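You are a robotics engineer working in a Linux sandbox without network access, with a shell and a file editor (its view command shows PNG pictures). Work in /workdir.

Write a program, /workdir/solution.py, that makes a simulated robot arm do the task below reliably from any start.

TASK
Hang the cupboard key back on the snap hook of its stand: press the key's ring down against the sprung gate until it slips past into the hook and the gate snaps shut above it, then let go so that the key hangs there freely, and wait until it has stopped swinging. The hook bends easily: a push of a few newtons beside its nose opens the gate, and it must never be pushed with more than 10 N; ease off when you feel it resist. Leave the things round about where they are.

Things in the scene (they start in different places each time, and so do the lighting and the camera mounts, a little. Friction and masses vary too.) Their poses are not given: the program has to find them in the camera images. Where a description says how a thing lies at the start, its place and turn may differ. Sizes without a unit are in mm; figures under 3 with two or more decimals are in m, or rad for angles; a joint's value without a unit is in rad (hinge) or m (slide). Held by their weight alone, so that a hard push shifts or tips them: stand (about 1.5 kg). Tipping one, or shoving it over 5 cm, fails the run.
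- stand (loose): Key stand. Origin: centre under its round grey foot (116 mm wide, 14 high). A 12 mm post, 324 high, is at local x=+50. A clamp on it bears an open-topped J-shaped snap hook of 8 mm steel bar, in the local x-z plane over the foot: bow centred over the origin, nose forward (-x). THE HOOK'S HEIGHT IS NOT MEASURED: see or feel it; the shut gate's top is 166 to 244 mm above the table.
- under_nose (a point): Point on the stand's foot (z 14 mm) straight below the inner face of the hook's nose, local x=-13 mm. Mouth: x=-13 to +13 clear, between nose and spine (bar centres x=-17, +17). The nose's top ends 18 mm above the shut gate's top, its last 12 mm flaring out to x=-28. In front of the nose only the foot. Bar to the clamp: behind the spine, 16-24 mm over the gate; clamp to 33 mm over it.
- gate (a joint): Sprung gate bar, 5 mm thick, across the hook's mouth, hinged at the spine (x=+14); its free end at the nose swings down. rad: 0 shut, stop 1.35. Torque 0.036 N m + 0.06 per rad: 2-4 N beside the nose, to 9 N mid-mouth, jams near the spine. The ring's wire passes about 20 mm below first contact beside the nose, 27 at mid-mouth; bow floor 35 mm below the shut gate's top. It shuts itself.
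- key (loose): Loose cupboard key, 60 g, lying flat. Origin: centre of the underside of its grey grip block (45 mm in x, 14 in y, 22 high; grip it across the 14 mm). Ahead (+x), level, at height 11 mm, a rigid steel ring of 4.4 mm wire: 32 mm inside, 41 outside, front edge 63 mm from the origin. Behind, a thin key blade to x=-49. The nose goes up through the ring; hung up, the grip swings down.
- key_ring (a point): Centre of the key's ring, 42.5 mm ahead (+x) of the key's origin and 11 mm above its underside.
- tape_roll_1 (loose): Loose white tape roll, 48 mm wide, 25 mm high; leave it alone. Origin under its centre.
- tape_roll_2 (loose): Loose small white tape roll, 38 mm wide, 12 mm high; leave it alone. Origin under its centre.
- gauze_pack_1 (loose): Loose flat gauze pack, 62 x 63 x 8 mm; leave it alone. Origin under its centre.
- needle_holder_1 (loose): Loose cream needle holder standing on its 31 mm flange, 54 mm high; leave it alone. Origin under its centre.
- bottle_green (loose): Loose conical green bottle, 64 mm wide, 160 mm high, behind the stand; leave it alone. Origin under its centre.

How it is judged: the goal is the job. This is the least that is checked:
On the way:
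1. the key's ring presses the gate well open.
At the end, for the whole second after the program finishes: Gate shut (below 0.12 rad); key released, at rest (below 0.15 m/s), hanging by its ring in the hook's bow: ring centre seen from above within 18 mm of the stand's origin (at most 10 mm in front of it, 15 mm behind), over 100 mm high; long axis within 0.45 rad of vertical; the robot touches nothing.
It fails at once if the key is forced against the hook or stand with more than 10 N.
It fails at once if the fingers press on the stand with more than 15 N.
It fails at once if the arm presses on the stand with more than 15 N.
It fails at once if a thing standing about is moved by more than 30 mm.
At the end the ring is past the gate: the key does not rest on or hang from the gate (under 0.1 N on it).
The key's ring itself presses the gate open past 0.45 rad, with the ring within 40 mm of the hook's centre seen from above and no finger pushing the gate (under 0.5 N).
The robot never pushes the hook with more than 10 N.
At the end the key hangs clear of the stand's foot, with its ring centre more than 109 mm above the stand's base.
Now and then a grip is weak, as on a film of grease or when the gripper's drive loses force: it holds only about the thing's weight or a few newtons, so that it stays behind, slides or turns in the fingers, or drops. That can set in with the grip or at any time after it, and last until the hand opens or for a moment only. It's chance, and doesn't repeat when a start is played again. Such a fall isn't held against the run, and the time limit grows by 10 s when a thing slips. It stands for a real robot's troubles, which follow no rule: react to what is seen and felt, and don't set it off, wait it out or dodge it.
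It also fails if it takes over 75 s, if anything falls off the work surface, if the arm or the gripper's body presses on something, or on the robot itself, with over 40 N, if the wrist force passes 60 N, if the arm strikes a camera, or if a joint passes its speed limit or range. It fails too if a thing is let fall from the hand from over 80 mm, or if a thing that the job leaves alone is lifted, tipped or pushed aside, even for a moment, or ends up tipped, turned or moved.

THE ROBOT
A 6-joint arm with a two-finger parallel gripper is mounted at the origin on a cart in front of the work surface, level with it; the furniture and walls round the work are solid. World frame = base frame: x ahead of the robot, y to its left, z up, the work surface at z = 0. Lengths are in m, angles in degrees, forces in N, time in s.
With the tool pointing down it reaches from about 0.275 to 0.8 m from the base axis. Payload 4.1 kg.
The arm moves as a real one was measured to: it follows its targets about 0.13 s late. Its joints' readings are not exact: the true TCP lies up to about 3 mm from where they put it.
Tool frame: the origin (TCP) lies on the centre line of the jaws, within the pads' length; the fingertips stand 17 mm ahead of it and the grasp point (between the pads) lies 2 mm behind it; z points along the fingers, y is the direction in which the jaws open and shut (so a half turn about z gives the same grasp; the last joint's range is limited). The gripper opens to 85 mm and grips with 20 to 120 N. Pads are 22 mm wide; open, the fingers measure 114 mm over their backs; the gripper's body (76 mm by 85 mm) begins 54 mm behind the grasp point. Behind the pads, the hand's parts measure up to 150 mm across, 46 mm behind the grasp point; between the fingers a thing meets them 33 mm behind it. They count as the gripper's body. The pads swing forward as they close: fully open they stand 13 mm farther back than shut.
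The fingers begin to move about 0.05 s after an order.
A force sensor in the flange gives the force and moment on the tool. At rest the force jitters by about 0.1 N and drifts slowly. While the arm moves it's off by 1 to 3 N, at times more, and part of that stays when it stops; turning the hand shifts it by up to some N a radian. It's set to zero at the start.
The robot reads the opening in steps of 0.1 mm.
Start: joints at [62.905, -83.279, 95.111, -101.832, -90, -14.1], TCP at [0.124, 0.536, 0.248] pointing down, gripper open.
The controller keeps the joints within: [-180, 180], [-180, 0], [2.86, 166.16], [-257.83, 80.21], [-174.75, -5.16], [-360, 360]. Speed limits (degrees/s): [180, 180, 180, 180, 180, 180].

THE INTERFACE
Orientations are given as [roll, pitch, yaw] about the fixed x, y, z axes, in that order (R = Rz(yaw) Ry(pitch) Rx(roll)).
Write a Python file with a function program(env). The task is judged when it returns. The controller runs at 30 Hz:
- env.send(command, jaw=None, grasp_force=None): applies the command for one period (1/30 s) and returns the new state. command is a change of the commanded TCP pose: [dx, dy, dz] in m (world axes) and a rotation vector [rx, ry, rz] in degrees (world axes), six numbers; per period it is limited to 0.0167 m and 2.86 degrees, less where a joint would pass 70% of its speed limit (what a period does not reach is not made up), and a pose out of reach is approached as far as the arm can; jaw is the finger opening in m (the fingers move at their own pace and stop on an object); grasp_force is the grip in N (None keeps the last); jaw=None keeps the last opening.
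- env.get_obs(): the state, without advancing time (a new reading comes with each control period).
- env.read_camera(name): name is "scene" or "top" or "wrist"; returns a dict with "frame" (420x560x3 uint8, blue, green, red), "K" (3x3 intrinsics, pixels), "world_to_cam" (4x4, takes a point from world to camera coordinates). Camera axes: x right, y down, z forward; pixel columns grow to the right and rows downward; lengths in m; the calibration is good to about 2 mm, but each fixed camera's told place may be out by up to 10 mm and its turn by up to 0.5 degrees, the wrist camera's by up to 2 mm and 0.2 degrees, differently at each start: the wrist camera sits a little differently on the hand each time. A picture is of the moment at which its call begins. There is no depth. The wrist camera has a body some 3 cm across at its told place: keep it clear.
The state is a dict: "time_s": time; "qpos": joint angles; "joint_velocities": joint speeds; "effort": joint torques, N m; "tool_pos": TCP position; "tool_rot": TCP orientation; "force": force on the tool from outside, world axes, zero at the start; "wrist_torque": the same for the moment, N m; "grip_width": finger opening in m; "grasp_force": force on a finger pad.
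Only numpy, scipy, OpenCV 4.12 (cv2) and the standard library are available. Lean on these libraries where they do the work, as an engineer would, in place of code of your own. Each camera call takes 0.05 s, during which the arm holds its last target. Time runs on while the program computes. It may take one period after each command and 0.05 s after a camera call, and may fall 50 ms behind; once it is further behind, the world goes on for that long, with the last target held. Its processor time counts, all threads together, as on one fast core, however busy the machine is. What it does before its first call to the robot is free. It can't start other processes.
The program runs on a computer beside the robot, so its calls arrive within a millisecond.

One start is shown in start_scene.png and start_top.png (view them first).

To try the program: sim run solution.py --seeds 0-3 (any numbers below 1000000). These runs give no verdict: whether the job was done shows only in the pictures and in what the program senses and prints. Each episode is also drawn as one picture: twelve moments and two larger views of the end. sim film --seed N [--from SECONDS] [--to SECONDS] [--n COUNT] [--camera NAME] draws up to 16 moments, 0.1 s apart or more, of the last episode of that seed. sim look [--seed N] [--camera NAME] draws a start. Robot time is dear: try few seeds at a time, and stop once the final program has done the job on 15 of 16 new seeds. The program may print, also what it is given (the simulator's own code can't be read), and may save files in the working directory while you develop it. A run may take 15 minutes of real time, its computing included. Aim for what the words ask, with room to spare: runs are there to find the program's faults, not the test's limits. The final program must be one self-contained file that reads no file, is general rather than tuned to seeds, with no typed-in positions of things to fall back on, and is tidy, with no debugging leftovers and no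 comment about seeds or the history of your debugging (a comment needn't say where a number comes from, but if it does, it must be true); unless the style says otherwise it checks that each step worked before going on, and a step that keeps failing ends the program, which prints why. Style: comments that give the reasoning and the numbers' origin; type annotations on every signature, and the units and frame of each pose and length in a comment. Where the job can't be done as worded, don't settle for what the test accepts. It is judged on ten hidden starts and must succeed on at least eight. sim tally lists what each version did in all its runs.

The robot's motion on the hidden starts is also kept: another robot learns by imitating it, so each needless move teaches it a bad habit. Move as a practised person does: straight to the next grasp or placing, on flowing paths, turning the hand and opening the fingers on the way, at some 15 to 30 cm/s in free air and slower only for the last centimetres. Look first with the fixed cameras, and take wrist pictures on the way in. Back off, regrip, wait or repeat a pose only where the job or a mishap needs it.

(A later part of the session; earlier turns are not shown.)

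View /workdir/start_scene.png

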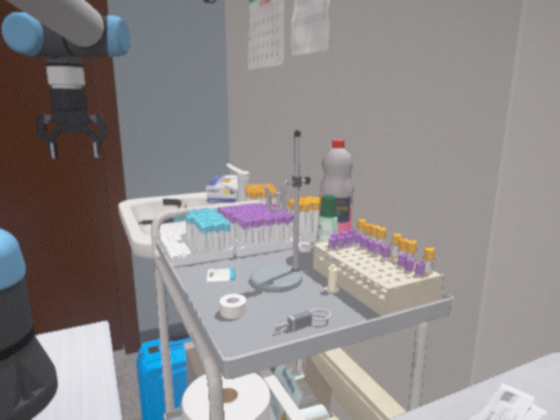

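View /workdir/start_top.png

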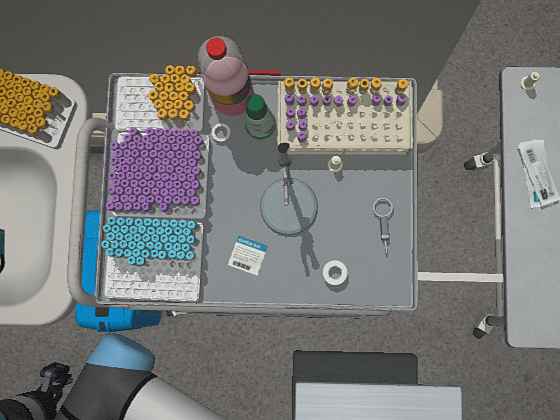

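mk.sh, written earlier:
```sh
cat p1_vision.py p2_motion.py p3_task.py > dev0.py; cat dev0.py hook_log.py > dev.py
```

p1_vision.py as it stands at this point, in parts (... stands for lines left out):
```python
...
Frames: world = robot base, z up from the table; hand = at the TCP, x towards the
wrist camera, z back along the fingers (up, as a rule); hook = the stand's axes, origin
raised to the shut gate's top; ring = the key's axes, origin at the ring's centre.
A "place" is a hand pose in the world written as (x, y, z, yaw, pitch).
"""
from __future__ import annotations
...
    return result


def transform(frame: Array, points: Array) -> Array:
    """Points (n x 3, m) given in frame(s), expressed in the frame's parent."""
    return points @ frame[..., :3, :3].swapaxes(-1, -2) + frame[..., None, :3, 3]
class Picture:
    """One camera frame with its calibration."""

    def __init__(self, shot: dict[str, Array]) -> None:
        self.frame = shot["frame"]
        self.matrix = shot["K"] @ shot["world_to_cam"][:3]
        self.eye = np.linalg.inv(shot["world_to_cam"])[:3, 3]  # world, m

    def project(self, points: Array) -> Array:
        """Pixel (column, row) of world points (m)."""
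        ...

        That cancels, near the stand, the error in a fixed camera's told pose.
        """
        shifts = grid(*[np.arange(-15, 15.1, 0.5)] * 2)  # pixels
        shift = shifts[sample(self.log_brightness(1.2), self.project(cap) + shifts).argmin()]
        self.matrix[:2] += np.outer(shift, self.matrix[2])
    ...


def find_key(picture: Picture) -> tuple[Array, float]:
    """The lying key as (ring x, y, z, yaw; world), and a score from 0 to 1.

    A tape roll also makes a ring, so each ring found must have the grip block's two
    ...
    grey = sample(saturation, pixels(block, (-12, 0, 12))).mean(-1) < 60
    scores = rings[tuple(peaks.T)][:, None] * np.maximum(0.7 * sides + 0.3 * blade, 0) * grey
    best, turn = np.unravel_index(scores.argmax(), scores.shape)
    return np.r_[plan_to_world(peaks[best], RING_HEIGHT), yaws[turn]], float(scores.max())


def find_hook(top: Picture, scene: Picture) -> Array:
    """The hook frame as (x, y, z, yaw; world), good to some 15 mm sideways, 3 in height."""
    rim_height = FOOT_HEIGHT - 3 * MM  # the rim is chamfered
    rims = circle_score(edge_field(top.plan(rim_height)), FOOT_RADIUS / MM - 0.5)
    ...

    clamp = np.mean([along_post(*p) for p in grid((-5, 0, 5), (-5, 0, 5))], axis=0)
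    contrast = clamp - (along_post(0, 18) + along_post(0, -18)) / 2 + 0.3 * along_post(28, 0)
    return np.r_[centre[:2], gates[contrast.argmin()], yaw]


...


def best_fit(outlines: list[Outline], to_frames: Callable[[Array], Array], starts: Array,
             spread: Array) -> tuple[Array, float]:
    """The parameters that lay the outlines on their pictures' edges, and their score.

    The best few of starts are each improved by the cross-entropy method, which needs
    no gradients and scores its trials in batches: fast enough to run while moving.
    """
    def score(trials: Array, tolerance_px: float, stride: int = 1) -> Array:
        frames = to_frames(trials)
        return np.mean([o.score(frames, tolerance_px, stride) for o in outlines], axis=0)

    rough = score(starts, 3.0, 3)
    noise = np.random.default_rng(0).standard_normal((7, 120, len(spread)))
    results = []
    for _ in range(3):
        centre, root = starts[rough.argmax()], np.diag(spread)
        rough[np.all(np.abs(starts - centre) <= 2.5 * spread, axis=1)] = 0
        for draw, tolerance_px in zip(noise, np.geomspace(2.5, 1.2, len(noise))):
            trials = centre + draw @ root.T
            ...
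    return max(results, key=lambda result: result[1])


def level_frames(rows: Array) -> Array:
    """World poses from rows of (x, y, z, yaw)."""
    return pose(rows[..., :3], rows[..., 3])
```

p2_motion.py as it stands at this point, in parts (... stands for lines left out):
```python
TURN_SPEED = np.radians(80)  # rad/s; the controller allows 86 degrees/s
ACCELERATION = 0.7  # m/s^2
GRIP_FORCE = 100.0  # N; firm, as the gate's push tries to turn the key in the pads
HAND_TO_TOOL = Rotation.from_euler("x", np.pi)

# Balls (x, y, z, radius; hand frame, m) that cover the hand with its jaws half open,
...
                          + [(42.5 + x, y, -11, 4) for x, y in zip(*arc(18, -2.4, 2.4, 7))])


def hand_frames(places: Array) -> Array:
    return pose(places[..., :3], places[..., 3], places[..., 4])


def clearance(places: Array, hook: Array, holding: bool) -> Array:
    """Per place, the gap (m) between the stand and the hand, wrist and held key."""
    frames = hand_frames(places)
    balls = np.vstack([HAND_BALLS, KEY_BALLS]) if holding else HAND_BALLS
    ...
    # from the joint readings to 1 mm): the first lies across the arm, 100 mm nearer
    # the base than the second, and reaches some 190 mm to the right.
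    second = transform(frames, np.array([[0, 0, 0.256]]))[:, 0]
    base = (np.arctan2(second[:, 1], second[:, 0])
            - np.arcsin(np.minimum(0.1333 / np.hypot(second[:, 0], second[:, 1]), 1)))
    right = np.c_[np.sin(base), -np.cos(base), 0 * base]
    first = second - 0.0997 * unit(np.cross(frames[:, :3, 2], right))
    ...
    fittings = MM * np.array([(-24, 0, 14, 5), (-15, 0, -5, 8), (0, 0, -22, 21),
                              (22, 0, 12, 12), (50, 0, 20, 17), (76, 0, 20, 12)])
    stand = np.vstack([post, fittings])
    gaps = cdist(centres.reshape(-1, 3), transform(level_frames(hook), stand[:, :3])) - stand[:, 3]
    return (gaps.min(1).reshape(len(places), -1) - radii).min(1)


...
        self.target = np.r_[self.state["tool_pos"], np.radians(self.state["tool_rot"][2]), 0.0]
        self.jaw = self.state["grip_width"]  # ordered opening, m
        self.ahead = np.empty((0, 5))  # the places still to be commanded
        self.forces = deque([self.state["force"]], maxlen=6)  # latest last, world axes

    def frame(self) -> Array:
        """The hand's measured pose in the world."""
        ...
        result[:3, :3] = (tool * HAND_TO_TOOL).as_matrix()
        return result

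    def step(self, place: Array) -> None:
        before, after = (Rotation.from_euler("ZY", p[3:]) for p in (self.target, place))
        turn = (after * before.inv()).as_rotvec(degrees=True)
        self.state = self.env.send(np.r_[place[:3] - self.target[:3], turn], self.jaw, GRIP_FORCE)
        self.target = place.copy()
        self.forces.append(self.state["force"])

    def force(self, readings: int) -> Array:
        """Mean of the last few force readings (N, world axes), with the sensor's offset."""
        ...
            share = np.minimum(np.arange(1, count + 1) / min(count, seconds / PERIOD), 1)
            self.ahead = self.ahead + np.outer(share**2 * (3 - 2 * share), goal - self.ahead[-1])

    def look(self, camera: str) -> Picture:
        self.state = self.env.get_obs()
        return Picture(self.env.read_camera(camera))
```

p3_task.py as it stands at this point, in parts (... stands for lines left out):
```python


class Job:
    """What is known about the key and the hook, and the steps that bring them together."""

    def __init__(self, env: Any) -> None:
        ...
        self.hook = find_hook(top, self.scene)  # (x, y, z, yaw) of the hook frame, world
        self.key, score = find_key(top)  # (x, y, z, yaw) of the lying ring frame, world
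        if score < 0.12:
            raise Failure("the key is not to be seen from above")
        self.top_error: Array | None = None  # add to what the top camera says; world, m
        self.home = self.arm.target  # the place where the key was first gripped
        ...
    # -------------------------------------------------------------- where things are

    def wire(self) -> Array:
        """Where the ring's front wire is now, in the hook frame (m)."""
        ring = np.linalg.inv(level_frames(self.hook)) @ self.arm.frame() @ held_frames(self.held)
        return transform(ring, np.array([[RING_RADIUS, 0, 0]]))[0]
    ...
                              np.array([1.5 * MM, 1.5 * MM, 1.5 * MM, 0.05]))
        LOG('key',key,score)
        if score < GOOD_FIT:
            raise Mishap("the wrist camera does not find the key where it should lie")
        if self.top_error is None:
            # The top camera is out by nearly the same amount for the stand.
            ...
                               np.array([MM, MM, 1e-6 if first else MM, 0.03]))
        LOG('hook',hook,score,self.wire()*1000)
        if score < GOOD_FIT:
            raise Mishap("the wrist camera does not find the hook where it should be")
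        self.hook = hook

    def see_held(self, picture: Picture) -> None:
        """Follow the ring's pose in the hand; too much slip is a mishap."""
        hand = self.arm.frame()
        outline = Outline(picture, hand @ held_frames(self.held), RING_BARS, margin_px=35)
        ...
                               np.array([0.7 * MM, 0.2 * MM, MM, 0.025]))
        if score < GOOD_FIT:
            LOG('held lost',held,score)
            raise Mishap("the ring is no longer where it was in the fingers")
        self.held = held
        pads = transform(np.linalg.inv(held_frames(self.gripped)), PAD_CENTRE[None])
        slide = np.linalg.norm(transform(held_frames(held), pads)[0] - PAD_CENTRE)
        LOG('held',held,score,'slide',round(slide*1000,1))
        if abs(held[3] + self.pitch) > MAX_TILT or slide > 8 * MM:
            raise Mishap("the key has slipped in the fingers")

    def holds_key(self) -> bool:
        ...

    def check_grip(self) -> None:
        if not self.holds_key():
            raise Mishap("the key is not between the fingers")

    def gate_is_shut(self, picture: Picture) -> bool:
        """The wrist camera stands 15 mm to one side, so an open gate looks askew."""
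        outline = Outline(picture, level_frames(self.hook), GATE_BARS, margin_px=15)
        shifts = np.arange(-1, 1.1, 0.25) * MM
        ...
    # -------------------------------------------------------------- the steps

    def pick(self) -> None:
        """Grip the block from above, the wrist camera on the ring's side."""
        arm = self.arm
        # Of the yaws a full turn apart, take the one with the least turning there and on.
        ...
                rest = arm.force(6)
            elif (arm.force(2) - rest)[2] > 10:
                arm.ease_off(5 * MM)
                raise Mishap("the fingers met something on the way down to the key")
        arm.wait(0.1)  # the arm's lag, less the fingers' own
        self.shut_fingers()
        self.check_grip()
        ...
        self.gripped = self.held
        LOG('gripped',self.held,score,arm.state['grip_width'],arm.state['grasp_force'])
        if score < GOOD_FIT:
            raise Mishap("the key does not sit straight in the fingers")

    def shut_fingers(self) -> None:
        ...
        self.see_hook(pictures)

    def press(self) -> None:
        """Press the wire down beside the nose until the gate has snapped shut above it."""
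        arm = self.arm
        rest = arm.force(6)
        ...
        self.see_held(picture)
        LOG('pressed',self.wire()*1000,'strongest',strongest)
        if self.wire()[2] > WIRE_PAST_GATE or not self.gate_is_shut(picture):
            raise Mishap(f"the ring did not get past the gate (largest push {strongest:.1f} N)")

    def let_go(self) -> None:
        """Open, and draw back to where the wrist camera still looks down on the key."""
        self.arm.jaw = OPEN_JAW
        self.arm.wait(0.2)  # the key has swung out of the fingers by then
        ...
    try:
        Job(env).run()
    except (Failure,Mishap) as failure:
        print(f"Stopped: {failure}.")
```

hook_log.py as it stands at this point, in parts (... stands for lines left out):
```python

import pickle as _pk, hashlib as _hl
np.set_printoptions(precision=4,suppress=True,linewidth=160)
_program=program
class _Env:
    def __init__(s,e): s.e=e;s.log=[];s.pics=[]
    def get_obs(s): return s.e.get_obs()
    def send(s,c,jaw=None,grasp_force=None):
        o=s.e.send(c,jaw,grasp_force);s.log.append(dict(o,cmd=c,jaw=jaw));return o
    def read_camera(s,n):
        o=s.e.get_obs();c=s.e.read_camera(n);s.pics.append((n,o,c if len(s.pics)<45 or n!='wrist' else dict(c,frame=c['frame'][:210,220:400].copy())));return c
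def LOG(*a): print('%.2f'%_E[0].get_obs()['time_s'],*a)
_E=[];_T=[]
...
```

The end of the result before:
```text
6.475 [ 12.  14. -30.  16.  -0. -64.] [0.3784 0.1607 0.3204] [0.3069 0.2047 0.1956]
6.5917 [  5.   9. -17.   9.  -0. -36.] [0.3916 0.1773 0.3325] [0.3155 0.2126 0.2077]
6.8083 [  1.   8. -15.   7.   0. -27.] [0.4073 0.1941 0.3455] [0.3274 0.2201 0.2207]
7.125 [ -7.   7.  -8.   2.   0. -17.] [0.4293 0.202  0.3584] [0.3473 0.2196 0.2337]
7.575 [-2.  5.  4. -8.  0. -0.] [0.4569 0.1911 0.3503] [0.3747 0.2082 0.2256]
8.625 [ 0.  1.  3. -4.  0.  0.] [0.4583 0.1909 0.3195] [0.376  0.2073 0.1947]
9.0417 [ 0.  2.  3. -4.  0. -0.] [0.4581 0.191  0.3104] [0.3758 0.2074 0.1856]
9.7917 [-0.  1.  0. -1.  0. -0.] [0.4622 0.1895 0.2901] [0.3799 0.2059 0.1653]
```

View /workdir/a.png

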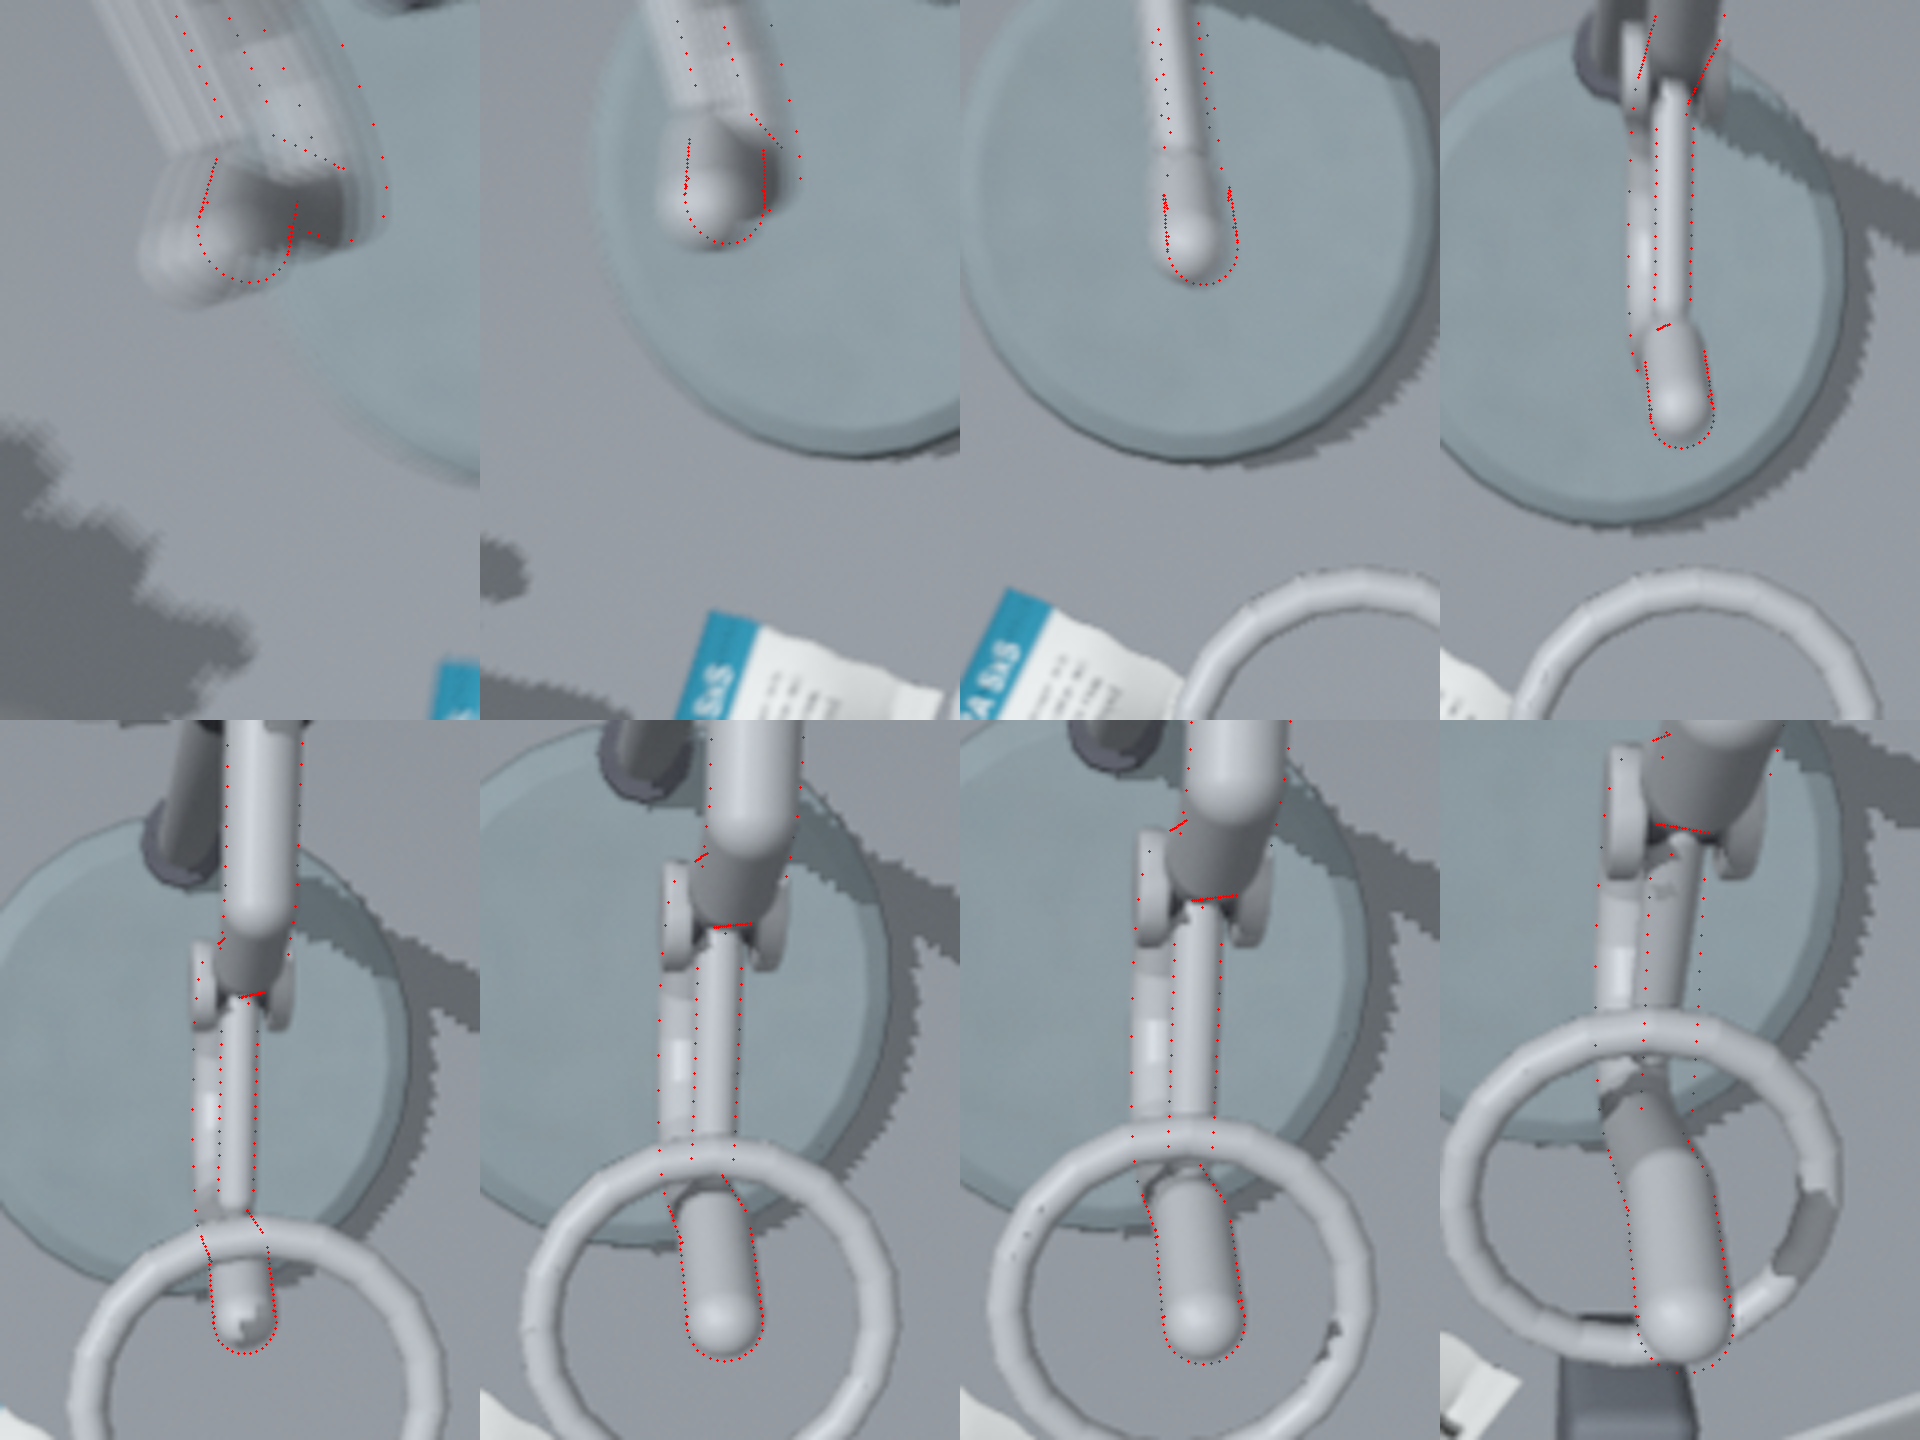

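```bash
cd /workdir; python3 - <<'E'
s=open('p1_vision.py').read()
s=s.replace('''    def __init__(self, shot: dict[str, Array]) -> None:
        self.frame = shot["frame"]
        self.matrix = shot["K"] @ shot["world_to_cam"][:3]
        self.eye = np.linalg.inv(shot["world_to_cam"])[:3, 3]  # world, m
''','''    def __init__(self, frame: Array, intrinsics: Array, world_to_camera: Array, hand: Array) -> None:
        self.frame = frame
        self.matrix = intrinsics @ world_to_camera[:3]
        self.eye = np.linalg.inv(world_to_camera)[:3, 3]  # world, m
        self.hand = hand  # the hand's world pose at that moment
''')
s=s.replace('''             spread: Array) -> tuple[Array, float]:''','''             spread: Array, penalty: Callable[[Array], Array] | None = None) -> tuple[Array, float]:''')
s=s.replace('''    no gradients and scores its trials in batches: fast enough to run while moving.
''','''    no gradients and scores its trials in batches: fast enough to run while moving.
    spread is each parameter's first step; penalty marks down unlikely parameters.
''')
s=s.replace('''        return np.mean([o.score(frames, tolerance_px, stride) for o in outlines], axis=0)
''','''        scores = np.mean([o.score(frames, tolerance_px, stride) for o in outlines], axis=0)
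        return scores if penalty is None else scores - penalty(trials)
''')
s=s.replace("rough[np.all(np.abs(starts - centre) <= 2.5 * spread, axis=1)] = 0","rough[np.all(np.abs(starts - centre) <= 2.5 * spread, axis=1)] = -np.inf")
a=s.index("def level_frames");s=s[:a].rstrip()+"\n\n"
s=s.replace('''def transform(frame''','''def frames_of(places: Array) -> Array:
    """4x4 pose(s) of place(s)."""
    return pose(places[..., :3], places[..., 3], places[..., 4])


def transform(frame''',1)
s=s.replace('''A "place" is a hand pose in the world written as (x, y, z, yaw, pitch).''','''A "place" is a frame's pose in the world, written as (x, y, z, yaw, pitch).''')
s=s.replace('"""The lying key as (ring x, y, z, yaw; world), and','"""The place of the lying key\'s ring frame, and').replace("RING_HEIGHT), yaws[turn]]","RING_HEIGHT), yaws[turn], 0]")
s=s.replace('"""The hook frame as (x, y, z, yaw; world), good to some 15 mm sideways, 3 in height."""','"""The place of the hook frame, good to some 15 mm sideways and 5 mm in height."""').replace("gates[contrast.argmin()], yaw]","gates[contrast.argmin()], yaw, 0]")
s=s.replace('''def grid(''','''def span(reach: float, step: float) -> Array:
    """Values from -reach to reach, step apart."""
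    return step * np.arange(-round(reach / step), round(reach / step) + 1)


def grid(''',1)
s=s.replace("np.arange(-15, 15.1, 0.5)","span(15, 0.5)")
open('p1_vision.py','w').write(s)

s=open('p2_motion.py').read()
a=s.index("def hand_frames");b=s.index("def clearance");s=s[:a]+s[b:]
s=s.replace("hand_frames(","frames_of(").replace("level_frames(","frames_of(")
s=s.replace("base = (np.arctan2(second[:, 1], second[:, 0])\n            - np.arcsin","base = (np.arctan2(second[:, 1], second[:, 0])\n            - np.arcsin")
s=s.replace('''    return (gaps.min(1).reshape(len(places), -1) - radii).min(1)''','''    to_stand = (gaps.min(1).reshape(len(places), -1) - radii).min(1)
    # A hand that leans far back would fold the wrist against the robot's own column.
    return np.minimum(to_stand, np.hypot(first[:, 0], first[:, 1]) - 0.17)''')
a=s.index("    def look(self")
s=s[:a]+'''    def look(self, camera: str) -> Picture:
        self.read(self.env.get_obs())
        shot, hand = self.env.read_camera(camera), self.frame()
        world_to_camera = shot["world_to_cam"]
        if camera == "wrist":
            # Motion blur trails over the exposure, so the picture's edges are where they
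            # were half an exposure earlier: take the hand and its camera back by as much.
            (then, before), (now, _) = self.trail
            earlier = hand + (before - hand) * EXPOSURE / 2 / max(now - then, PERIOD)
            world_to_camera, hand = world_to_camera @ hand @ np.linalg.inv(earlier), earlier
        return Picture(shot["frame"], shot["K"], world_to_camera, hand)

'''
s=s.replace('''        self.state = self.env.send(np.r_[place[:3] - self.target[:3], turn], self.jaw, GRIP_FORCE)
''','''        self.read(self.env.send(np.r_[place[:3] - self.target[:3], turn], self.jaw, GRIP_FORCE))
''').replace('''        self.forces.append(self.state["force"])
''','').replace('''    def step(self''','''    def read(self, state: dict[str, Any]) -> None:
        if state["time_s"] > self.state["time_s"]:
            self.state = state
            self.forces.append(state["force"])
            self.pad_forces.append(state["grasp_force"])
            self.trail.append((state["time_s"], self.frame()))

    def step(self''').replace('''# latest last, world axes
''','''# world axes
        self.pad_forces = deque([self.state["grasp_force"]], maxlen=8)
        self.trail = deque([(self.state["time_s"], self.frame())] * 2, maxlen=2)
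''').replace("HAND_TO_TOOL =","EXPOSURE = 0.017  # s, judged from the length of the wrist camera's motion blur\nHAND_TO_TOOL =")
open('p2_motion.py','w').write(s)
E
cat > p3_task.py <<'E'

# ------------------------------------------------------------------ the job

OPEN_JAW = 44 * MM  # 15 mm to spare on each side of the grip block
BLOCK_WIDTHS = (8 * MM, 18 * MM)  # jaw readings on the 14 mm block; the pads give 2 to 3 mm
PAD_CENTRE = np.array([0, 0, -6 * MM])  # hand frame; the key turns about it when it slips
GOOD_FIT = 0.5  # right outlines score 0.65 to 0.95
KEY_FOUND = 0.15  # find_key gives a lying key 0.28 or more
MAX_TILT = 0.3  # rad; with the ring tilted up further, the gripper's body meets the nose
PRESS_LIMIT = 6.0  # N; the gate takes 2 to 4 N and the hook bears 10
MAX_MISHAPS = 5
DEADLINE = 72.0  # s; the job must be over within 75

# The way of the ring's front wire, as (x, z) in the hook frame, m. It comes in well
# above the nose's top (z = 18 mm) and goes down 2 mm clear of the nose's inner face,
# where the gate is lightest. The gate slips off it near z = -18 mm, and it stops some
# 3 mm above the bow.
WIRE_IN_FRONT = (-68 * MM, 38 * MM)
WIRE_ABOVE = (-8.5 * MM, 38 * MM)
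WIRE_ENTRY = (-8.5 * MM, 26 * MM)
WIRE_DOWN = ((-8.5 * MM, 14 * MM), (-8.8 * MM, -8 * MM), (-9.3 * MM, -23 * MM), (-5 * MM, -28 * MM))
WIRE_PAST_GATE = -22 * MM

# The middle of the grip block, as (x, z) in the hook frame, m. It lies 61 mm below the
# wire, which rests on the bow's floor or, if the key was lost too early, on the gate,
# where the nose holds the ring out at a slant.
BLOCK_IN_BOW = (0.0, -94 * MM)
BLOCK_ON_GATE = (-29 * MM, -56 * MM)

Step = Callable[[], "Step | None"]  # does one part of the job and names the next


def backed(place: Array, distance: float) -> Array:
    """The place drawn back along the fingers by distance (m)."""
    return place + np.r_[distance * frames_of(place)[:3, 2], 0, 0]


class Job:
    """What is known about the key and the hook, and the steps that bring them together."""

    def __init__(self, env: Any) -> None:
        self.arm = Arm(env)
        top, self.scene = self.arm.look("top"), self.arm.look("scene")
        self.hook = find_hook(top, self.scene)  # place of the hook frame
        self.key, score = find_key(top)  # place of the ring frame while the key lies
        if score < KEY_FOUND:
            raise Failure("the key is not to be seen from above")
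        self.start = self.arm.target  # a place from which the arm hides nothing
        self.top_error = np.zeros(5)  # add to a place seen by the top camera
        self.home: Array | None = None  # where the key first lay: known to be free
        self.gripped = np.eye(4)  # the ring frame in the hand when the fingers shut
        self.slip = np.zeros(3)  # since then: (forward, up) in m and pitch, hand axes
        self.pitch = 0.0  # of the hand at the hook
        LOG('coarse',self.hook,self.key,score)

    def run(self) -> None:
        step: Step | None = self.pick
        mishaps = 0
        while step is not None:
            try:
                LOG('step',step.__name__)
                step = step()
            except Mishap as mishap:
                print(f"At {self.arm.state['time_s']:.1f} s: {mishap}.")
                mishaps += 1
                if mishaps > MAX_MISHAPS or self.arm.state["time_s"] > DEADLINE:
                    raise Failure(f"too many mishaps; the last: {mishap}") from mishap
                step = self.sort_out

    # -------------------------------------------------------------- where things are

    def in_hand(self, slips: Array) -> Array:
        """The ring frame in the hand after these slip(s), which keep to the pads' plane."""
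        forward, up, turn = slips.T
        shift = np.stack([forward, 0 * up, up], -1)
        return pose(PAD_CENTRE + shift, 0.0, turn) @ pose(-PAD_CENTRE) @ self.gripped

    def wire(self) -> Array:
        """Where the ring's front wire is now, in the hook frame (m)."""
        ring = np.linalg.inv(frames_of(self.hook)) @ self.arm.frame() @ self.in_hand(self.slip)
        return transform(ring, np.array([[RING_RADIUS, 0, 0]]))[0]

    def place_at_hook(self, tcp: Array | tuple[float, float, float], pitch: float) -> Array:
        """The hand's place, facing the hook, with the TCP at tcp (hook frame, m)."""
        return np.r_[transform(frames_of(self.hook), np.array([tcp]))[0], self.hook[3], pitch]

    def place_for(self, wire: tuple[float, float]) -> Array:
        """The hand's place that brings the front wire to (x, z) in the hook frame."""
        ring = pose(np.zeros(3), 0.0, self.pitch) @ self.in_hand(self.slip)
        offset = transform(ring, np.array([[RING_RADIUS, 0, 0]]))[0]
        return self.place_at_hook((wire[0], 0, wire[1]) - offset, self.pitch)

    def grasp_place(self, key: Array, lean: float) -> Array:
        """The hand's place for gripping the middle of the block, pitched by lean."""
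        tcp = transform(frames_of(key), np.array([[-RING_AHEAD, 0, 0]]))[0]
        # The fingertips, 17 mm ahead of the TCP, stay 5 mm above the table or the foot;
        # the corner of a leaning pad, 11 mm from its middle, dips further.
        tips = transform(pose(tcp, key[3]), MM * grid((-11, 11), (-30, -7, 7, 30), [0]))
        over_foot = np.linalg.norm(tips[:, :2] - self.hook[:2], axis=1).min() < FOOT_RADIUS + 3 * MM
        lowest = FOOT_HEIGHT * over_foot + MM * (5 + 17 * np.cos(lean) + 11 * abs(np.sin(lean)))
        return np.r_[tcp[:2], max(lowest, tcp[2] + 6 * MM), key[3], lean]

    def see_key(self, reach: float) -> None:
        """Refine the lying key's place, within reach (m), from a wrist picture."""
        outline = Outline(self.arm.look("wrist"), frames_of(self.key),
                          np.vstack([RING_BARS, BLOCK_BARS]))
        # At first the key lies flat; once it has fallen it may lean on something.
        flat = self.home is None
        shifts = span(reach, 2 * MM)
        starts = self.key + grid(shifts, shifts, [0] if flat else np.arange(-6, 19, 6) * MM,
                                 [0], [0] if flat else span(0.4, 0.2))
        key, score = best_fit([outline], frames_of, starts,
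                              np.array([1.5 * MM, 1.5 * MM, 1.5 * MM, 0.05, 1e-6 if flat else 0.06]),
                              lambda keys: 0.1 * np.abs(keys[:, 4]))
        LOG('key',key,score)
        if score < GOOD_FIT:
            raise Mishap("the wrist camera does not find the key where it should lie")
        if flat:  # the top camera is out by nearly the same amount for the stand
            shift = np.r_[key[:2] - self.key[:2], 0, 0, 0]
            self.top_error, self.hook = self.top_error + shift, self.hook + shift
        if flat or (key[2] < RING_HEIGHT + 4 * MM and abs(key[4]) < 0.12):
            key[2], key[4] = RING_HEIGHT, 0.0  # on the table, whose height is exact
        self.key = key

    def see_hook(self, pictures: list[Picture]) -> None:
        """Refine the hook's place from all wrist pictures of this approach together."""
        outlines = [Outline(p, frames_of(self.hook), HOOK_BARS, NOSE_BALL) for p in pictures]
        # One picture says little of depth, so the side view's height stands until there
        # are two; the first also has to search the furthest.
        first = len(pictures) == 1
        shifts = span(12 * MM, 1.5 * MM) if first else span(3 * MM, MM)
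        starts = self.hook + grid(shifts, shifts, [0] if first else span(6 * MM, 2 * MM),
                                  span(0.08, 0.04) if first else [0], [0])
        hook, score = best_fit(outlines, frames_of, starts,
                               np.array([MM, MM, 1e-6 if first else 1.5 * MM, 0.03, 1e-6]))
        LOG('hook',hook,score,self.wire()*1000)
        if score < GOOD_FIT:
            raise Mishap("the wrist camera does not find the hook where it should be")
        self.hook = hook

    def see_slip(self, picture: Picture) -> None:
        """Follow the ring's pose in the hand; too much slip is a mishap."""
        def frames(slips: Array) -> Array:
            return picture.hand @ self.in_hand(slips)

        # The ring's size tells a slide from a turn only roughly, and a slip is mostly a
        # turn, so a slide has to earn its place: 0.02 of the score a millimetre.
        slip, score = best_fit(
            [Outline(picture, frames(self.slip), RING_BARS, margin_px=35)], frames,
            self.slip + grid(span(6 * MM, 2 * MM), (-3 * MM, 0), span(0.3, 0.03)),
            np.array([0.5 * MM, 0.5 * MM, 0.02]),
            lambda slips: 0.02 / MM * np.linalg.norm(slips[:, :2] - self.slip[:2], axis=1))
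        LOG('slip',slip*[1000,1000,1],score)
        if score < GOOD_FIT:
            raise Mishap("the ring is no longer where it was in the fingers")
        self.slip = slip
        tilt = self.pitch - np.arcsin(self.in_hand(slip)[2, 0])
        if abs(tilt) > MAX_TILT or np.linalg.norm(slip[:2]) > 7 * MM:
            raise Mishap("the key has slipped in the fingers")

    def holds_key(self) -> bool:
        return self.arm.jaw == 0 and BLOCK_WIDTHS[0] < self.arm.state["grip_width"] < BLOCK_WIDTHS[1]

    def check_grip(self) -> None:
        if not self.holds_key():
            raise Mishap("the key is not between the fingers")
        if max(self.arm.pad_forces) < GRIP_FORCE / 2:  # it could not push the gate open
            raise Mishap("the grip has gone weak")

    def gate_is_shut(self, picture: Picture) -> bool:
        """The wrist camera stands 15 mm to one side, so an open gate looks askew."""
        outline = Outline(picture, frames_of(self.hook), GATE_BARS, margin_px=15)
        nearby = self.hook + grid([0], span(1.5 * MM, 0.25 * MM), [0], [0], [0])
        LOG('gate',outline.score(frames_of(nearby), 1.5).max())
        return bool(outline.score(frames_of(nearby), 1.5).max() > GOOD_FIT)

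    def block_seen_at(self, spots: list[tuple[float, float]]) -> list[float]:
        """Per (x, z) of the hook frame, how much (0..1) of a hanging block's room has
        changed in the side view since the start."""
        change = cv2.absdiff(self.arm.look("scene").frame, self.scene.frame).max(-1)
        frame = frames_of(self.hook)
        self.scene.align_on_cap(transform(frame, np.array([[POST_X, 0, CAP_HEIGHT - self.hook[2]]]))[0])
        block = grid(span(6 * MM, 3 * MM), [0], span(16 * MM, 4 * MM))
        return [float(np.mean(sample(change, self.scene.project(transform(frame, block + (x, 0, z)))) > 10))
                for x, z in spots]  # the pictures' noise stays below 10 grey levels

    # -------------------------------------------------------------- the steps

    def path_down_to(self, goal: Array, holding: bool) -> Array:
        """From here to goal, rising first if low, and coming down along the fingers."""
        here = self.arm.target
        height = np.clip(np.linalg.norm(goal[:3] - here[:3]), 0.05, 0.2)
        rise = min(goal[2] + height, 0.13) - here[2]  # the things about are up to 54 mm high
        leave = [here, backed(here, rise)] if rise > 0.02 else [here]
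        return route(leave, [backed(goal, height), backed(goal, 0.4 * height), goal], self.hook, holding)

    def grip(self) -> None:
        """Shut the fingers and wait until they stand still."""
        self.arm.wait(0.1)  # the arm's lag, less the fingers' own
        self.arm.jaw = 0.0
        for tick in range(round(1.0 / PERIOD)):
            width = self.arm.state["grip_width"]
            self.arm.wait(PERIOD)
            if tick > 3 and abs(self.arm.state["grip_width"] - width) < 0.3 * MM:
                return

    def pick(self) -> Step:
        """Grip the block from above, the wrist camera on the ring's side."""
        arm = self.arm
        # Of the yaws a full turn apart, take the one with the least turning there and on.
        midway = (arm.target[3] + self.hook[3]) / 2
        self.key[3] = midway + wrap(self.key[3] - midway)
        # The hand leans only as far as it must to keep clear of the stand.
        leans = np.array([0, 0.09, -0.09, 0.17, -0.17, -0.3, -0.45, -0.6, -0.75, 0.35, 0.55, 0.75])
        room = clearance(np.array([self.grasp_place(self.key, a) for a in leans]), self.hook, False)
        lean = leans[np.argmax(room >= min(room.max(), 14 * MM))]
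        LOG('lean',lean,room)
        grasp = self.grasp_place(self.key, lean)

        arm.jaw = OPEN_JAW
        looks = [(0.135, 24 * MM), (0.07, 4 * MM)]  # (TCP this near the grasp, search reach)
        rest = arm.force(6)
        for _ in arm.follow(self.path_down_to(grasp, False), end_speed=0.08, slow_length=0.025):
            gap = np.linalg.norm(arm.state["tool_pos"] - grasp[:3])
            if looks and gap < looks[0][0] and abs(arm.target[3] - grasp[3]) < 0.3:
                self.see_key(looks.pop(0)[1])
                grasp = self.grasp_place(self.key, lean)
                arm.steer(grasp, 0.4)
            if gap > 0.04:
                rest = arm.force(6)
            elif (arm.force(2) - rest)[2] > 7:  # the reading is off by up to 3 N on the move
                arm.ease_off(5 * MM)
                raise Mishap("the fingers met something on the way down to the key")
        if self.home is None:
            self.home = self.key.copy()
        self.grip()
        self.check_grip()

        # The key still lies as it did, so its pitch in the hand is known for this look.
        picture, pitch = arm.look("wrist"), self.key[4] - lean
        expected = transform(np.linalg.inv(picture.hand), self.key[None, :3])[0]
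        centre, score = best_fit([Outline(picture, frames_of(self.key), RING_BARS, margin_px=25)],
                                 lambda centres: picture.hand @ pose(centres, 0.0, pitch),
                                 expected + grid(*[span(4 * MM, 2 * MM)] * 3), np.full(3, MM))
        LOG('gripped',centre,score,arm.state['grip_width'],arm.state['grasp_force'])
        if score < GOOD_FIT:
            raise Mishap("the key does not sit straight in the fingers")
        self.gripped, self.slip = pose(centre, 0.0, pitch), np.zeros(3)
        # At the hook the hand may lean back to level the key, but not towards the post;
        # a key that would point too far up has to be gripped afresh in the open.
        self.pitch = min(-pitch, 0.0)
        return self.hang if pitch > -0.2 else self.set_down

    def hang(self) -> Step:
        self.press(self.carry())
        return self.let_go

    def carry(self) -> list[Picture]:
        """Bring the ring over the nose; returns the pictures of the hook taken on the way."""
        arm = self.arm
        # From the table the key first goes up, past the things standing about.
        leave = [arm.target, backed(arm.target, 0.1)] if arm.target[2] < 0.1 else [arm.target]
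        arrive = [self.place_for(wire) for wire in (WIRE_IN_FRONT, WIRE_ABOVE, WIRE_ENTRY)]
        pictures: list[Picture] = []
        # The last stretch is slow enough for a sharp picture. 50 mm from the entry the
        # nose is in view and not yet behind the ring.
        for _ in arm.follow(route(leave, arrive, self.hook, True), end_speed=0.09, slow_length=0.06):
            self.check_grip()
            if not pictures and len(arm.ahead) and efforts(np.vstack([arm.target, arm.ahead])).sum() < 0.038:
                self.look_at_hook(pictures)
                arm.steer(self.place_for(WIRE_ENTRY), 0.4)
        self.look_at_hook(pictures)
        return pictures

    def look_at_hook(self, pictures: list[Picture]) -> None:
        pictures.append(self.arm.look("wrist"))
        self.see_slip(pictures[-1])
        self.see_hook(pictures)

    def press(self, pictures: list[Picture]) -> None:
        """Press the wire down beside the nose until the gate has snapped shut above it."""
        arm = self.arm
        rest = arm.force(6)
        wires = [WIRE_ENTRY, *WIRE_DOWN]
        looks = [9 * MM, -6 * MM, -14 * MM]  # wire heights at which to take a picture
        for _ in range(3):  # again only if the key turned and left the wire too high
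            for _ in arm.follow(curve([arm.target] + [self.place_for(w) for w in wires]), 0.045, 0.025, 0.038):
                self.check_grip()
                push = np.linalg.norm(arm.force(2) - rest)
                TRACE(self.wire()*1000,(arm.force(1)-rest)@frames_of(self.hook)[:3,:3],arm.state['wrist_torque']@frames_of(self.hook)[:3,:3])
                if push > PRESS_LIMIT:
                    arm.ease_off(1.5 * MM)
                    raise Mishap(f"the hook resisted with {push:.1f} N")
                if looks and self.wire()[2] < looks[0]:
                    if looks.pop(0) > 0:  # the gate is still shut, as the model has it
                        self.look_at_hook(pictures)
                    else:
                        self.see_slip(arm.look("wrist"))
                    arm.steer(self.place_for(WIRE_DOWN[-1]), 0.35)
            arm.wait(0.1)
            picture = arm.look("wrist")
            self.see_slip(picture)
            LOG('pressed',self.wire()*1000)
            if self.wire()[2] < WIRE_PAST_GATE and self.gate_is_shut(picture):
                return
            wires = list(WIRE_DOWN[-2:])
        raise Mishap("the ring did not get past the gate")

    def let_go(self) -> Step:
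        """Open, and draw back to where the wrist camera still looks down on the key."""
        arm = self.arm
        arm.jaw = max(OPEN_JAW, arm.state["grip_width"] + 15 * MM)
        arm.wait(0.2)  # the key has swung out of the fingers by then
        arm.move([backed(arm.target, 50 * MM) - np.r_[25 * MM * heading(self.hook[3]), 0, 0]], 0.2)
        arm.wait(0.25)
        return self.watch

    def watch(self) -> Step | None:
        """Wait until nothing moves below the hook, then see where the key has ended up."""
        arm = self.arm
        space = transform(frames_of(self.hook), MM * grid((-35, 35), (-25, 25), (-35, -120)))
        patches: deque[Array] = deque(maxlen=4)  # they span 0.45 s, most of one swing
        picture = arm.look("wrist")
        left, top, width, height = cv2.boundingRect(picture.project(space).clip(0).astype(np.int32))
        while True:
            patches.append(cv2.GaussianBlur(picture.frame[top:top + height, left:left + width], (0, 0), 2))
            # Blurred like this, still pictures differ by up to 3 grey levels.
            if len(patches) == patches.maxlen and np.ptp(np.array(patches), axis=0).max() < 10:
                break
            if arm.state["time_s"] > DEADLINE:
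                raise Failure("the key was still swinging when the time ran out")
            arm.wait(0.1)
            picture = arm.look("wrist")

        in_bow, on_gate = self.block_seen_at([BLOCK_IN_BOW, BLOCK_ON_GATE])
        LOG('block',in_bow,on_gate)
        if max(in_bow, on_gate) < 0.4:
            raise Mishap("the key is not on the hook")
        if on_gate > in_bow:
            return self.pull_through
        if not self.gate_is_shut(picture):
            raise Failure("the key hangs on the hook, but the gate does not look shut")
        print("The key hangs still in the hook's bow, and the gate is shut.")
        return None

    # -------------------------------------------------------------- after a mishap

    def sort_out(self) -> Step:
        """Get clear, and decide from where to go on."""
        arm = self.arm
        wire = self.wire()
        at_hook = arm.jaw == 0 and np.hypot(wire[0], wire[1]) < 30 * MM and wire[2] < 45 * MM
        if not self.holds_key():
            return self.let_go if at_hook else self.search
        if not at_hook:
            return self.set_down
        if wire[2] < WIRE_PAST_GATE and self.gate_is_shut(arm.look("wrist")):
            return self.let_go  # it is in, whatever else went wrong

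        rest = arm.force(1)
        up = arm.target + (0, 0, WIRE_ABOVE[1] - min(wire[2], self.wire()[2]), 0, 0)
        for _ in arm.follow(curve([arm.target, up]), 0.04 if wire[2] < -10 * MM else 0.1):
            if not self.holds_key():
                return self.let_go
            if (arm.force(2) - rest)[2] < -PRESS_LIMIT - 1:  # caught under the shut gate
                arm.ease_off(-4 * MM)
                return self.let_go
        try:
            self.check_grip()
            self.see_slip(arm.look("wrist"))
        except Mishap:
            return self.set_down
        return self.hang if abs(self.slip[2]) < 0.1 else self.set_down

    def set_down(self) -> Step:
        """Lay the key where it first lay, so that it can be gripped afresh."""
        arm = self.arm
        lean = np.arcsin(self.gripped[2, 0]) if arm.target[2] > 0.03 else arm.target[4]
        goal = self.grasp_place(self.home, lean)
        goal[3] = arm.target[3] + wrap(goal[3] - arm.target[3]) if abs(goal[3] - arm.target[3]) > 5 else goal[3]
        if np.linalg.norm(goal[:3] - arm.target[:3]) > 10 * MM:
            rest = arm.force(6)
            # A key that has turned in the fingers may reach 63 mm below them.
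            for _ in arm.follow(self.path_down_to(goal, True), end_speed=0.07, slow_length=0.055):
                if not self.holds_key():
                    break
                if arm.state["tool_pos"][2] > goal[2] + 60 * MM:
                    rest = arm.force(6)
                elif (arm.force(2) - rest)[2] > 6:
                    arm.ease_off(0.0)
                    break
            arm.wait(0.1)
        return self.search

    def search(self) -> Step:
        """Find the lying key again: from where the hand is, or else with it out of the way."""
        arm = self.arm
        arm.jaw = OPEN_JAW
        arm.wait(0.3)  # for the fingers to open and the key to come to lie
        if arm.target[2] < 0.08:
            arm.move([backed(arm.target, 0.09 - arm.target[2])])
        arm.wait(0.2)
        for camera, stand_aside in (("wrist", False), ("top", False), ("top", True)):
            if stand_aside:
                leave = [arm.target, backed(arm.target, max(0.2 - arm.target[2], 0.01))]
                for _ in arm.follow(route(leave, [self.start], self.hook, False)):
                    pass
            key, score = find_key(arm.look(camera))
            LOG('search',camera,key,score)
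            if score > KEY_FOUND:
                self.key = key + self.top_error * (camera == "top")
                return self.pick
        raise Failure("the key has fallen where no camera finds it")

    def pull_through(self) -> Step:
        """Pinch the ring of a key that hangs on the gate, and draw it down past the gate."""
        arm = self.arm
        # The wire lies in the corner of gate and nose, which puts the ring's centre at
        # (-16, -15) mm. Leaning back keeps the hand's body and camera off the stand.
        lean = -0.65
        ring = [self.place_at_hook((x * MM, 0, z * MM), lean) for x, z in ((-19, -12), (-16, -28), (-13, -42))]
        arm.jaw = 65 * MM  # the ring is 41 mm across
        for _ in arm.follow(curve([arm.target, backed(ring[0], 0.07), backed(ring[0], 0.04), ring[0]]),
                            end_speed=0.06, slow_length=0.03):
            pass
        self.grip()
        LOG('pinch',arm.state['grip_width'])
        if not 30 * MM < arm.state["grip_width"] < 45 * MM:
            raise Mishap("the fingers missed the ring")
        rest = arm.force(2)
        for _ in arm.follow(curve([arm.target, *ring[1:]]), 0.025):
            TRACE(arm.state['tool_pos']*1000,(arm.force(1)-rest)@frames_of(self.hook)[:3,:3],arm.state['wrist_torque']@frames_of(self.hook)[:3,:3])
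            if np.linalg.norm(arm.force(2) - rest) > PRESS_LIMIT:
                arm.ease_off(1.5 * MM)
                break
        arm.wait(0.1)
        return self.let_go


def program(env: Any) -> None:
    try:
        Job(env).run()
    except Failure as failure:
        print(f"Stopped: {failure}.")
E
python3 - <<'E'
s=open('hook_log.py').read()
s=s.replace("len(s.pics)<45","len(s.pics)<60")
s=s.replace("        o=s.e.send(c,jaw,grasp_force);","        j=FAULT(s,jaw)\n        o=s.e.send(c,j,grasp_force);")
s=s.replace("_program=program\n","_program=program\ndef FAULT(s,jaw): return jaw\n")
s=s.replace("        tag=_hl","        if _T: T=np.array(_T);print('peak f %.1f'%np.linalg.norm(T[:,4:7],axis=1).max(),'peak my %.2f at z %.1f'%(T[:,8].max(),T[T[:,8].argmax(),3]))\n        tag=_hl")
open('hook_log.py','w').write(s)
E
sh mk.sh; sim run dev.py --seeds 11; sim run dev.py --seeds 3-5
```

```text
seed 11: ran (22.58 s, 0.3 s of it while the program computed)
  peaks (forces smoothed over 0.04 s; joint_speed as a share of its limit): {'wrist_N': 7.5, 'joint_speed': 0.36}
  printed:
    0.10 coarse [ 0.431   0.177   0.1805 -0.384   0.    ] [0.444  0.038  0.011  3.9444 0.    ] 0.3901473126935796
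    0.10 step pick
    0.10 lean 0.0 [ 0.0289  0.0409  0.0143  0.0448  0.002  -0.0185 -0.03   -0.0425 -0.0129  0.05    0.0492  0.0485]
    3.39 key [ 0.4572  0.0424  0.0078 -2.3456 -0.    ] 0.89624633942932
    3.67 key [ 0.4571  0.0425  0.008  -2.3512 -0.    ] 0.8916282635078262
    4.66 gripped [ 0.044  -0.0003 -0.0121] 0.9115251672533331 0.011543999999999999 98.7561285495758
    4.66 step hang
    6.95 slip [-0.2106  0.147   0.058 ] 0.875349895656474
    6.95 hook [ 0.4414  0.1809  0.1805 -0.3665  0.    ] 0.8208603736756706 [-49.7188  -3.064   32.3709]
    7.47 slip [-0.218   0.1546  0.0584] 0.8963809154228184
    7.47 hook [ 0.4413  0.1805  0.176  -0.3609 -0.    ] 0.8023465221357132 [-10.8937   0.1961  29.8725]
    8.18 slip [-0.2699  0.1839  0.0599] 0.8992975336930777
    8.18 hook [ 0.4413  0.1805  0.1759 -0.3608  0.    ] 0.8013093905007963 [-8.6637 -0.0023  8.3996]
    8.83 slip [-0.2811  0.1932  0.0551] 0.8857571372718933
    9.22 slip [-0.2789  0.2114  0.0637] 0.8730297975897494
    9.83 slip [-0.2716  0.226   0.0754] 0.7398362446703471
    9.83 pressed [ -5.5483  -0.0433 -28.2917]
    9.83 gate 0.8269139964996913
    9.83 step let_go
    10.87 step watch
    21.17 block 1.0 0.0
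    21.17 gate 0.7798366833672405
    The key hangs still in the hook's bow, and the gate is shut.
    peak f 4.4 peak my 1.21 at z -23.4
    tag ed07b
seed 11 drawn, picture: /workdir/pics/film_38_11.png
1 run
seed 3: ran (21.97 s, 0.29 s of it while the program computed)
  peaks (forces smoothed over 0.04 s; joint_speed as a share of its limit): {'wrist_N': 8.99, 'joint_speed': 0.24}
  printed:
    0.15 coarse [0.487  0.186  0.1775 0.0698 0.    ] [0.498  0.025  0.011  0.1396 0.    ] 0.2970183843053996
    0.15 step pick
    0.15 lean 0.0 [0.1048 0.1013 0.104  0.099  0.1032 0.104  0.0932 0.0673 0.0459 0.0935 0.0688 0.0646]
    2.97 key [ 0.4964  0.037   0.0117  0.1997 -0.    ] 0.8992503287418728
    3.28 key [ 0.497   0.0364  0.0132  0.1935 -0.    ] 0.8682328913752193
    4.27 gripped [ 0.0429  0.0003 -0.0098] 0.7699087915242965 0.011543999999999999 98.67545127868652
    4.27 step hang
    5.98 slip [-0.0224  0.0146 -0.0151] 0.7181110835269315
    5.98 hook [ 0.4847  0.197   0.1775  0.0725 -0.    ] 0.9105876586210083 [-48.692   -1.7528  37.9563]
    6.50 slip [-0.1399 -0.0031 -0.031 ] 0.7048675492782506
    6.50 hook [ 0.4847  0.1965  0.1712  0.0729 -0.    ] 0.8453624108508919 [-10.9901  -0.0045  31.1956]
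    7.28 slip [-0.1555 -0.0423 -0.0192] 0.7038842050149262
    7.28 hook [ 0.4859  0.1969  0.1748  0.0722 -0.    ] 0.8428405316608777 [-8.6571 -0.0023  7.5531]
    7.93 slip [-0.1411 -0.0463 -0.0228] 0.7090352836609625
    8.32 slip [-0.3047 -0.1471 -0.016 ] 0.7309828548589006
    8.93 slip [-0.298  -0.1485 -0.0052] 0.6056109890378266
    8.93 pressed [ -5.4718  -0.0159 -28.2686]
    8.93 gate 0.8918961193965415
    8.93 step let_go
    9.97 step watch
    20.57 block 1.0 0.0
    20.57 gate 0.8515675943336308
    The key hangs still in the hook's bow, and the gate is shut.
    peak f 4.6 peak my 1.08 at z -18.0
    tag 9aaed
seed 4: ran (20.79 s, 0.17 s of it while the program computed)
  peaks (forces smoothed over 0.04 s; joint_speed as a share of its limit): {'wrist_N': 7.26, 'joint_speed': 0.25}
  printed:
    0.10 coarse [0.517  0.262  0.1745 0.2094 0.    ] [0.51   0.042  0.011  5.4105 0.    ] 0.43855460690608683
    0.10 step pick
    0.10 lean 0.0 [0.1256 0.133  0.1181 0.139  0.1119 0.0994 0.0857 0.0778 0.0774 0.1457 0.1539 0.1625]
    2.86 key [ 0.5197  0.0417  0.0096 -0.7881  0.    ] 0.8919640329698517
    3.14 key [ 0.5193  0.0413  0.0098 -0.7861  0.    ] 0.8767448228049399
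    4.12 gripped [ 0.0427  0.     -0.014 ] 0.8824083476870311 0.011543999999999999 98.85754466056824
    4.12 step hang
    5.84 slip [-0.1402  0.018   0.006 ] 0.8556841743963098
    5.84 hook [ 0.5251  0.2626  0.1745  0.2802 -0.    ] 0.8484941878726486 [-48.6923  -3.0183  36.4594]
    6.36 slip [-0.1333  0.0186  0.0037] 0.8708402892429044
    6.36 hook [ 0.5253  0.262   0.1693  0.2705 -0.    ] 0.8228206625138451 [-10.9107   0.0421  30.2692]
    7.11 slip [-0.1284  0.0176  0.0072] 0.9036335512921191
    7.11 hook [ 0.5253  0.262   0.1691  0.2696 -0.    ] 0.8145464734328035 [-8.6474  0.0057  7.9033]
    7.76 slip [-0.1218  0.0157  0.0021] 0.8763296461104155
    8.14 slip [-0.1367  0.0121 -0.0084] 0.8726905975269502
    8.76 slip [-0.1365  0.0084  0.0041] 0.7506881557137018
    8.76 pressed [ -5.535   -0.0003 -28.3588]
    8.76 gate 0.8884887158367802
    8.76 step let_go
    9.79 step watch
    19.49 block 1.0 0.0
    19.49 gate 0.8540031399374879
    The key hangs still in the hook's bow, and the gate is shut.
    peak f 3.7 peak my 0.92 at z -18.1
    tag 24fc3
seed 5: ran (21.64 s, 0.19 s of it while the program computed)
  peaks (forces smoothed over 0.04 s; joint_speed as a share of its limit): {'wrist_N': 8.59, 'joint_speed': 0.34}
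  printed:
    0.15 coarse [ 0.513   0.216   0.174  -0.2094  0.    ] [0.502  0.09   0.011  0.1396 0.    ] 0.40602512042385636
    0.15 step pick
    0.15 lean 0.0 [0.066  0.0646 0.0653 0.0624 0.0661 0.0702 0.0784 0.0791 0.0584 0.056  0.0422 0.0215]
    2.80 key [0.5038 0.0923 0.008  0.1598 0.    ] 0.9044612658787362
    3.08 key [ 0.5041  0.0924  0.0111  0.1524 -0.    ] 0.862051568019253
    4.07 gripped [ 0.0425 -0.0004 -0.0154] 0.819034581637609 0.011543999999999999 98.69274616241455
    4.07 step hang
    5.76 slip [-0.202   0.1373 -0.0617] 0.8260927051016678
    5.76 hook [ 0.514   0.2191  0.174  -0.1507 -0.    ] 0.8477258929278209 [-48.5543  -1.9382  40.5436]
    6.28 slip [-0.2102  0.1543 -0.0569] 0.8257642125496731
    6.28 hook [ 0.5139  0.2185  0.1658 -0.1639  0.    ] 0.7978925981988496 [-10.9368   0.1028  30.2417]
    7.06 slip [-0.2482  0.1831 -0.0594] 0.8429813536924168
    7.06 hook [ 0.5139  0.2184  0.1654 -0.1615  0.    ] 0.7805171476458074 [-8.6286 -0.0211  8.7896]
    7.71 slip [-0.3014  0.2589 -0.0611] 0.8433900668585426
    8.06 slip [-0.2656  0.2563 -0.0556] 0.7664121523565259
    8.71 slip [-0.2694  0.273  -0.0609] 0.7157947720275376
    8.71 pressed [ -5.1018   0.0037 -26.896 ]
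    8.71 gate 0.8590562224918323
    8.71 step let_go
    9.74 step watch
    20.34 block 1.0 0.0
    20.34 gate 0.8049201624515716
    The key hangs still in the hook's bow, and the gate is shut.
    peak f 3.5 peak my 0.71 at z -13.2
    tag b8593
seed 3 drawn, picture: /workdir/pics/film_41_3.png
seed 4 drawn, picture: /workdir/pics/film_41_4.png
seed 5 drawn, picture: /workdir/pics/film_41_5.png
3 run
```

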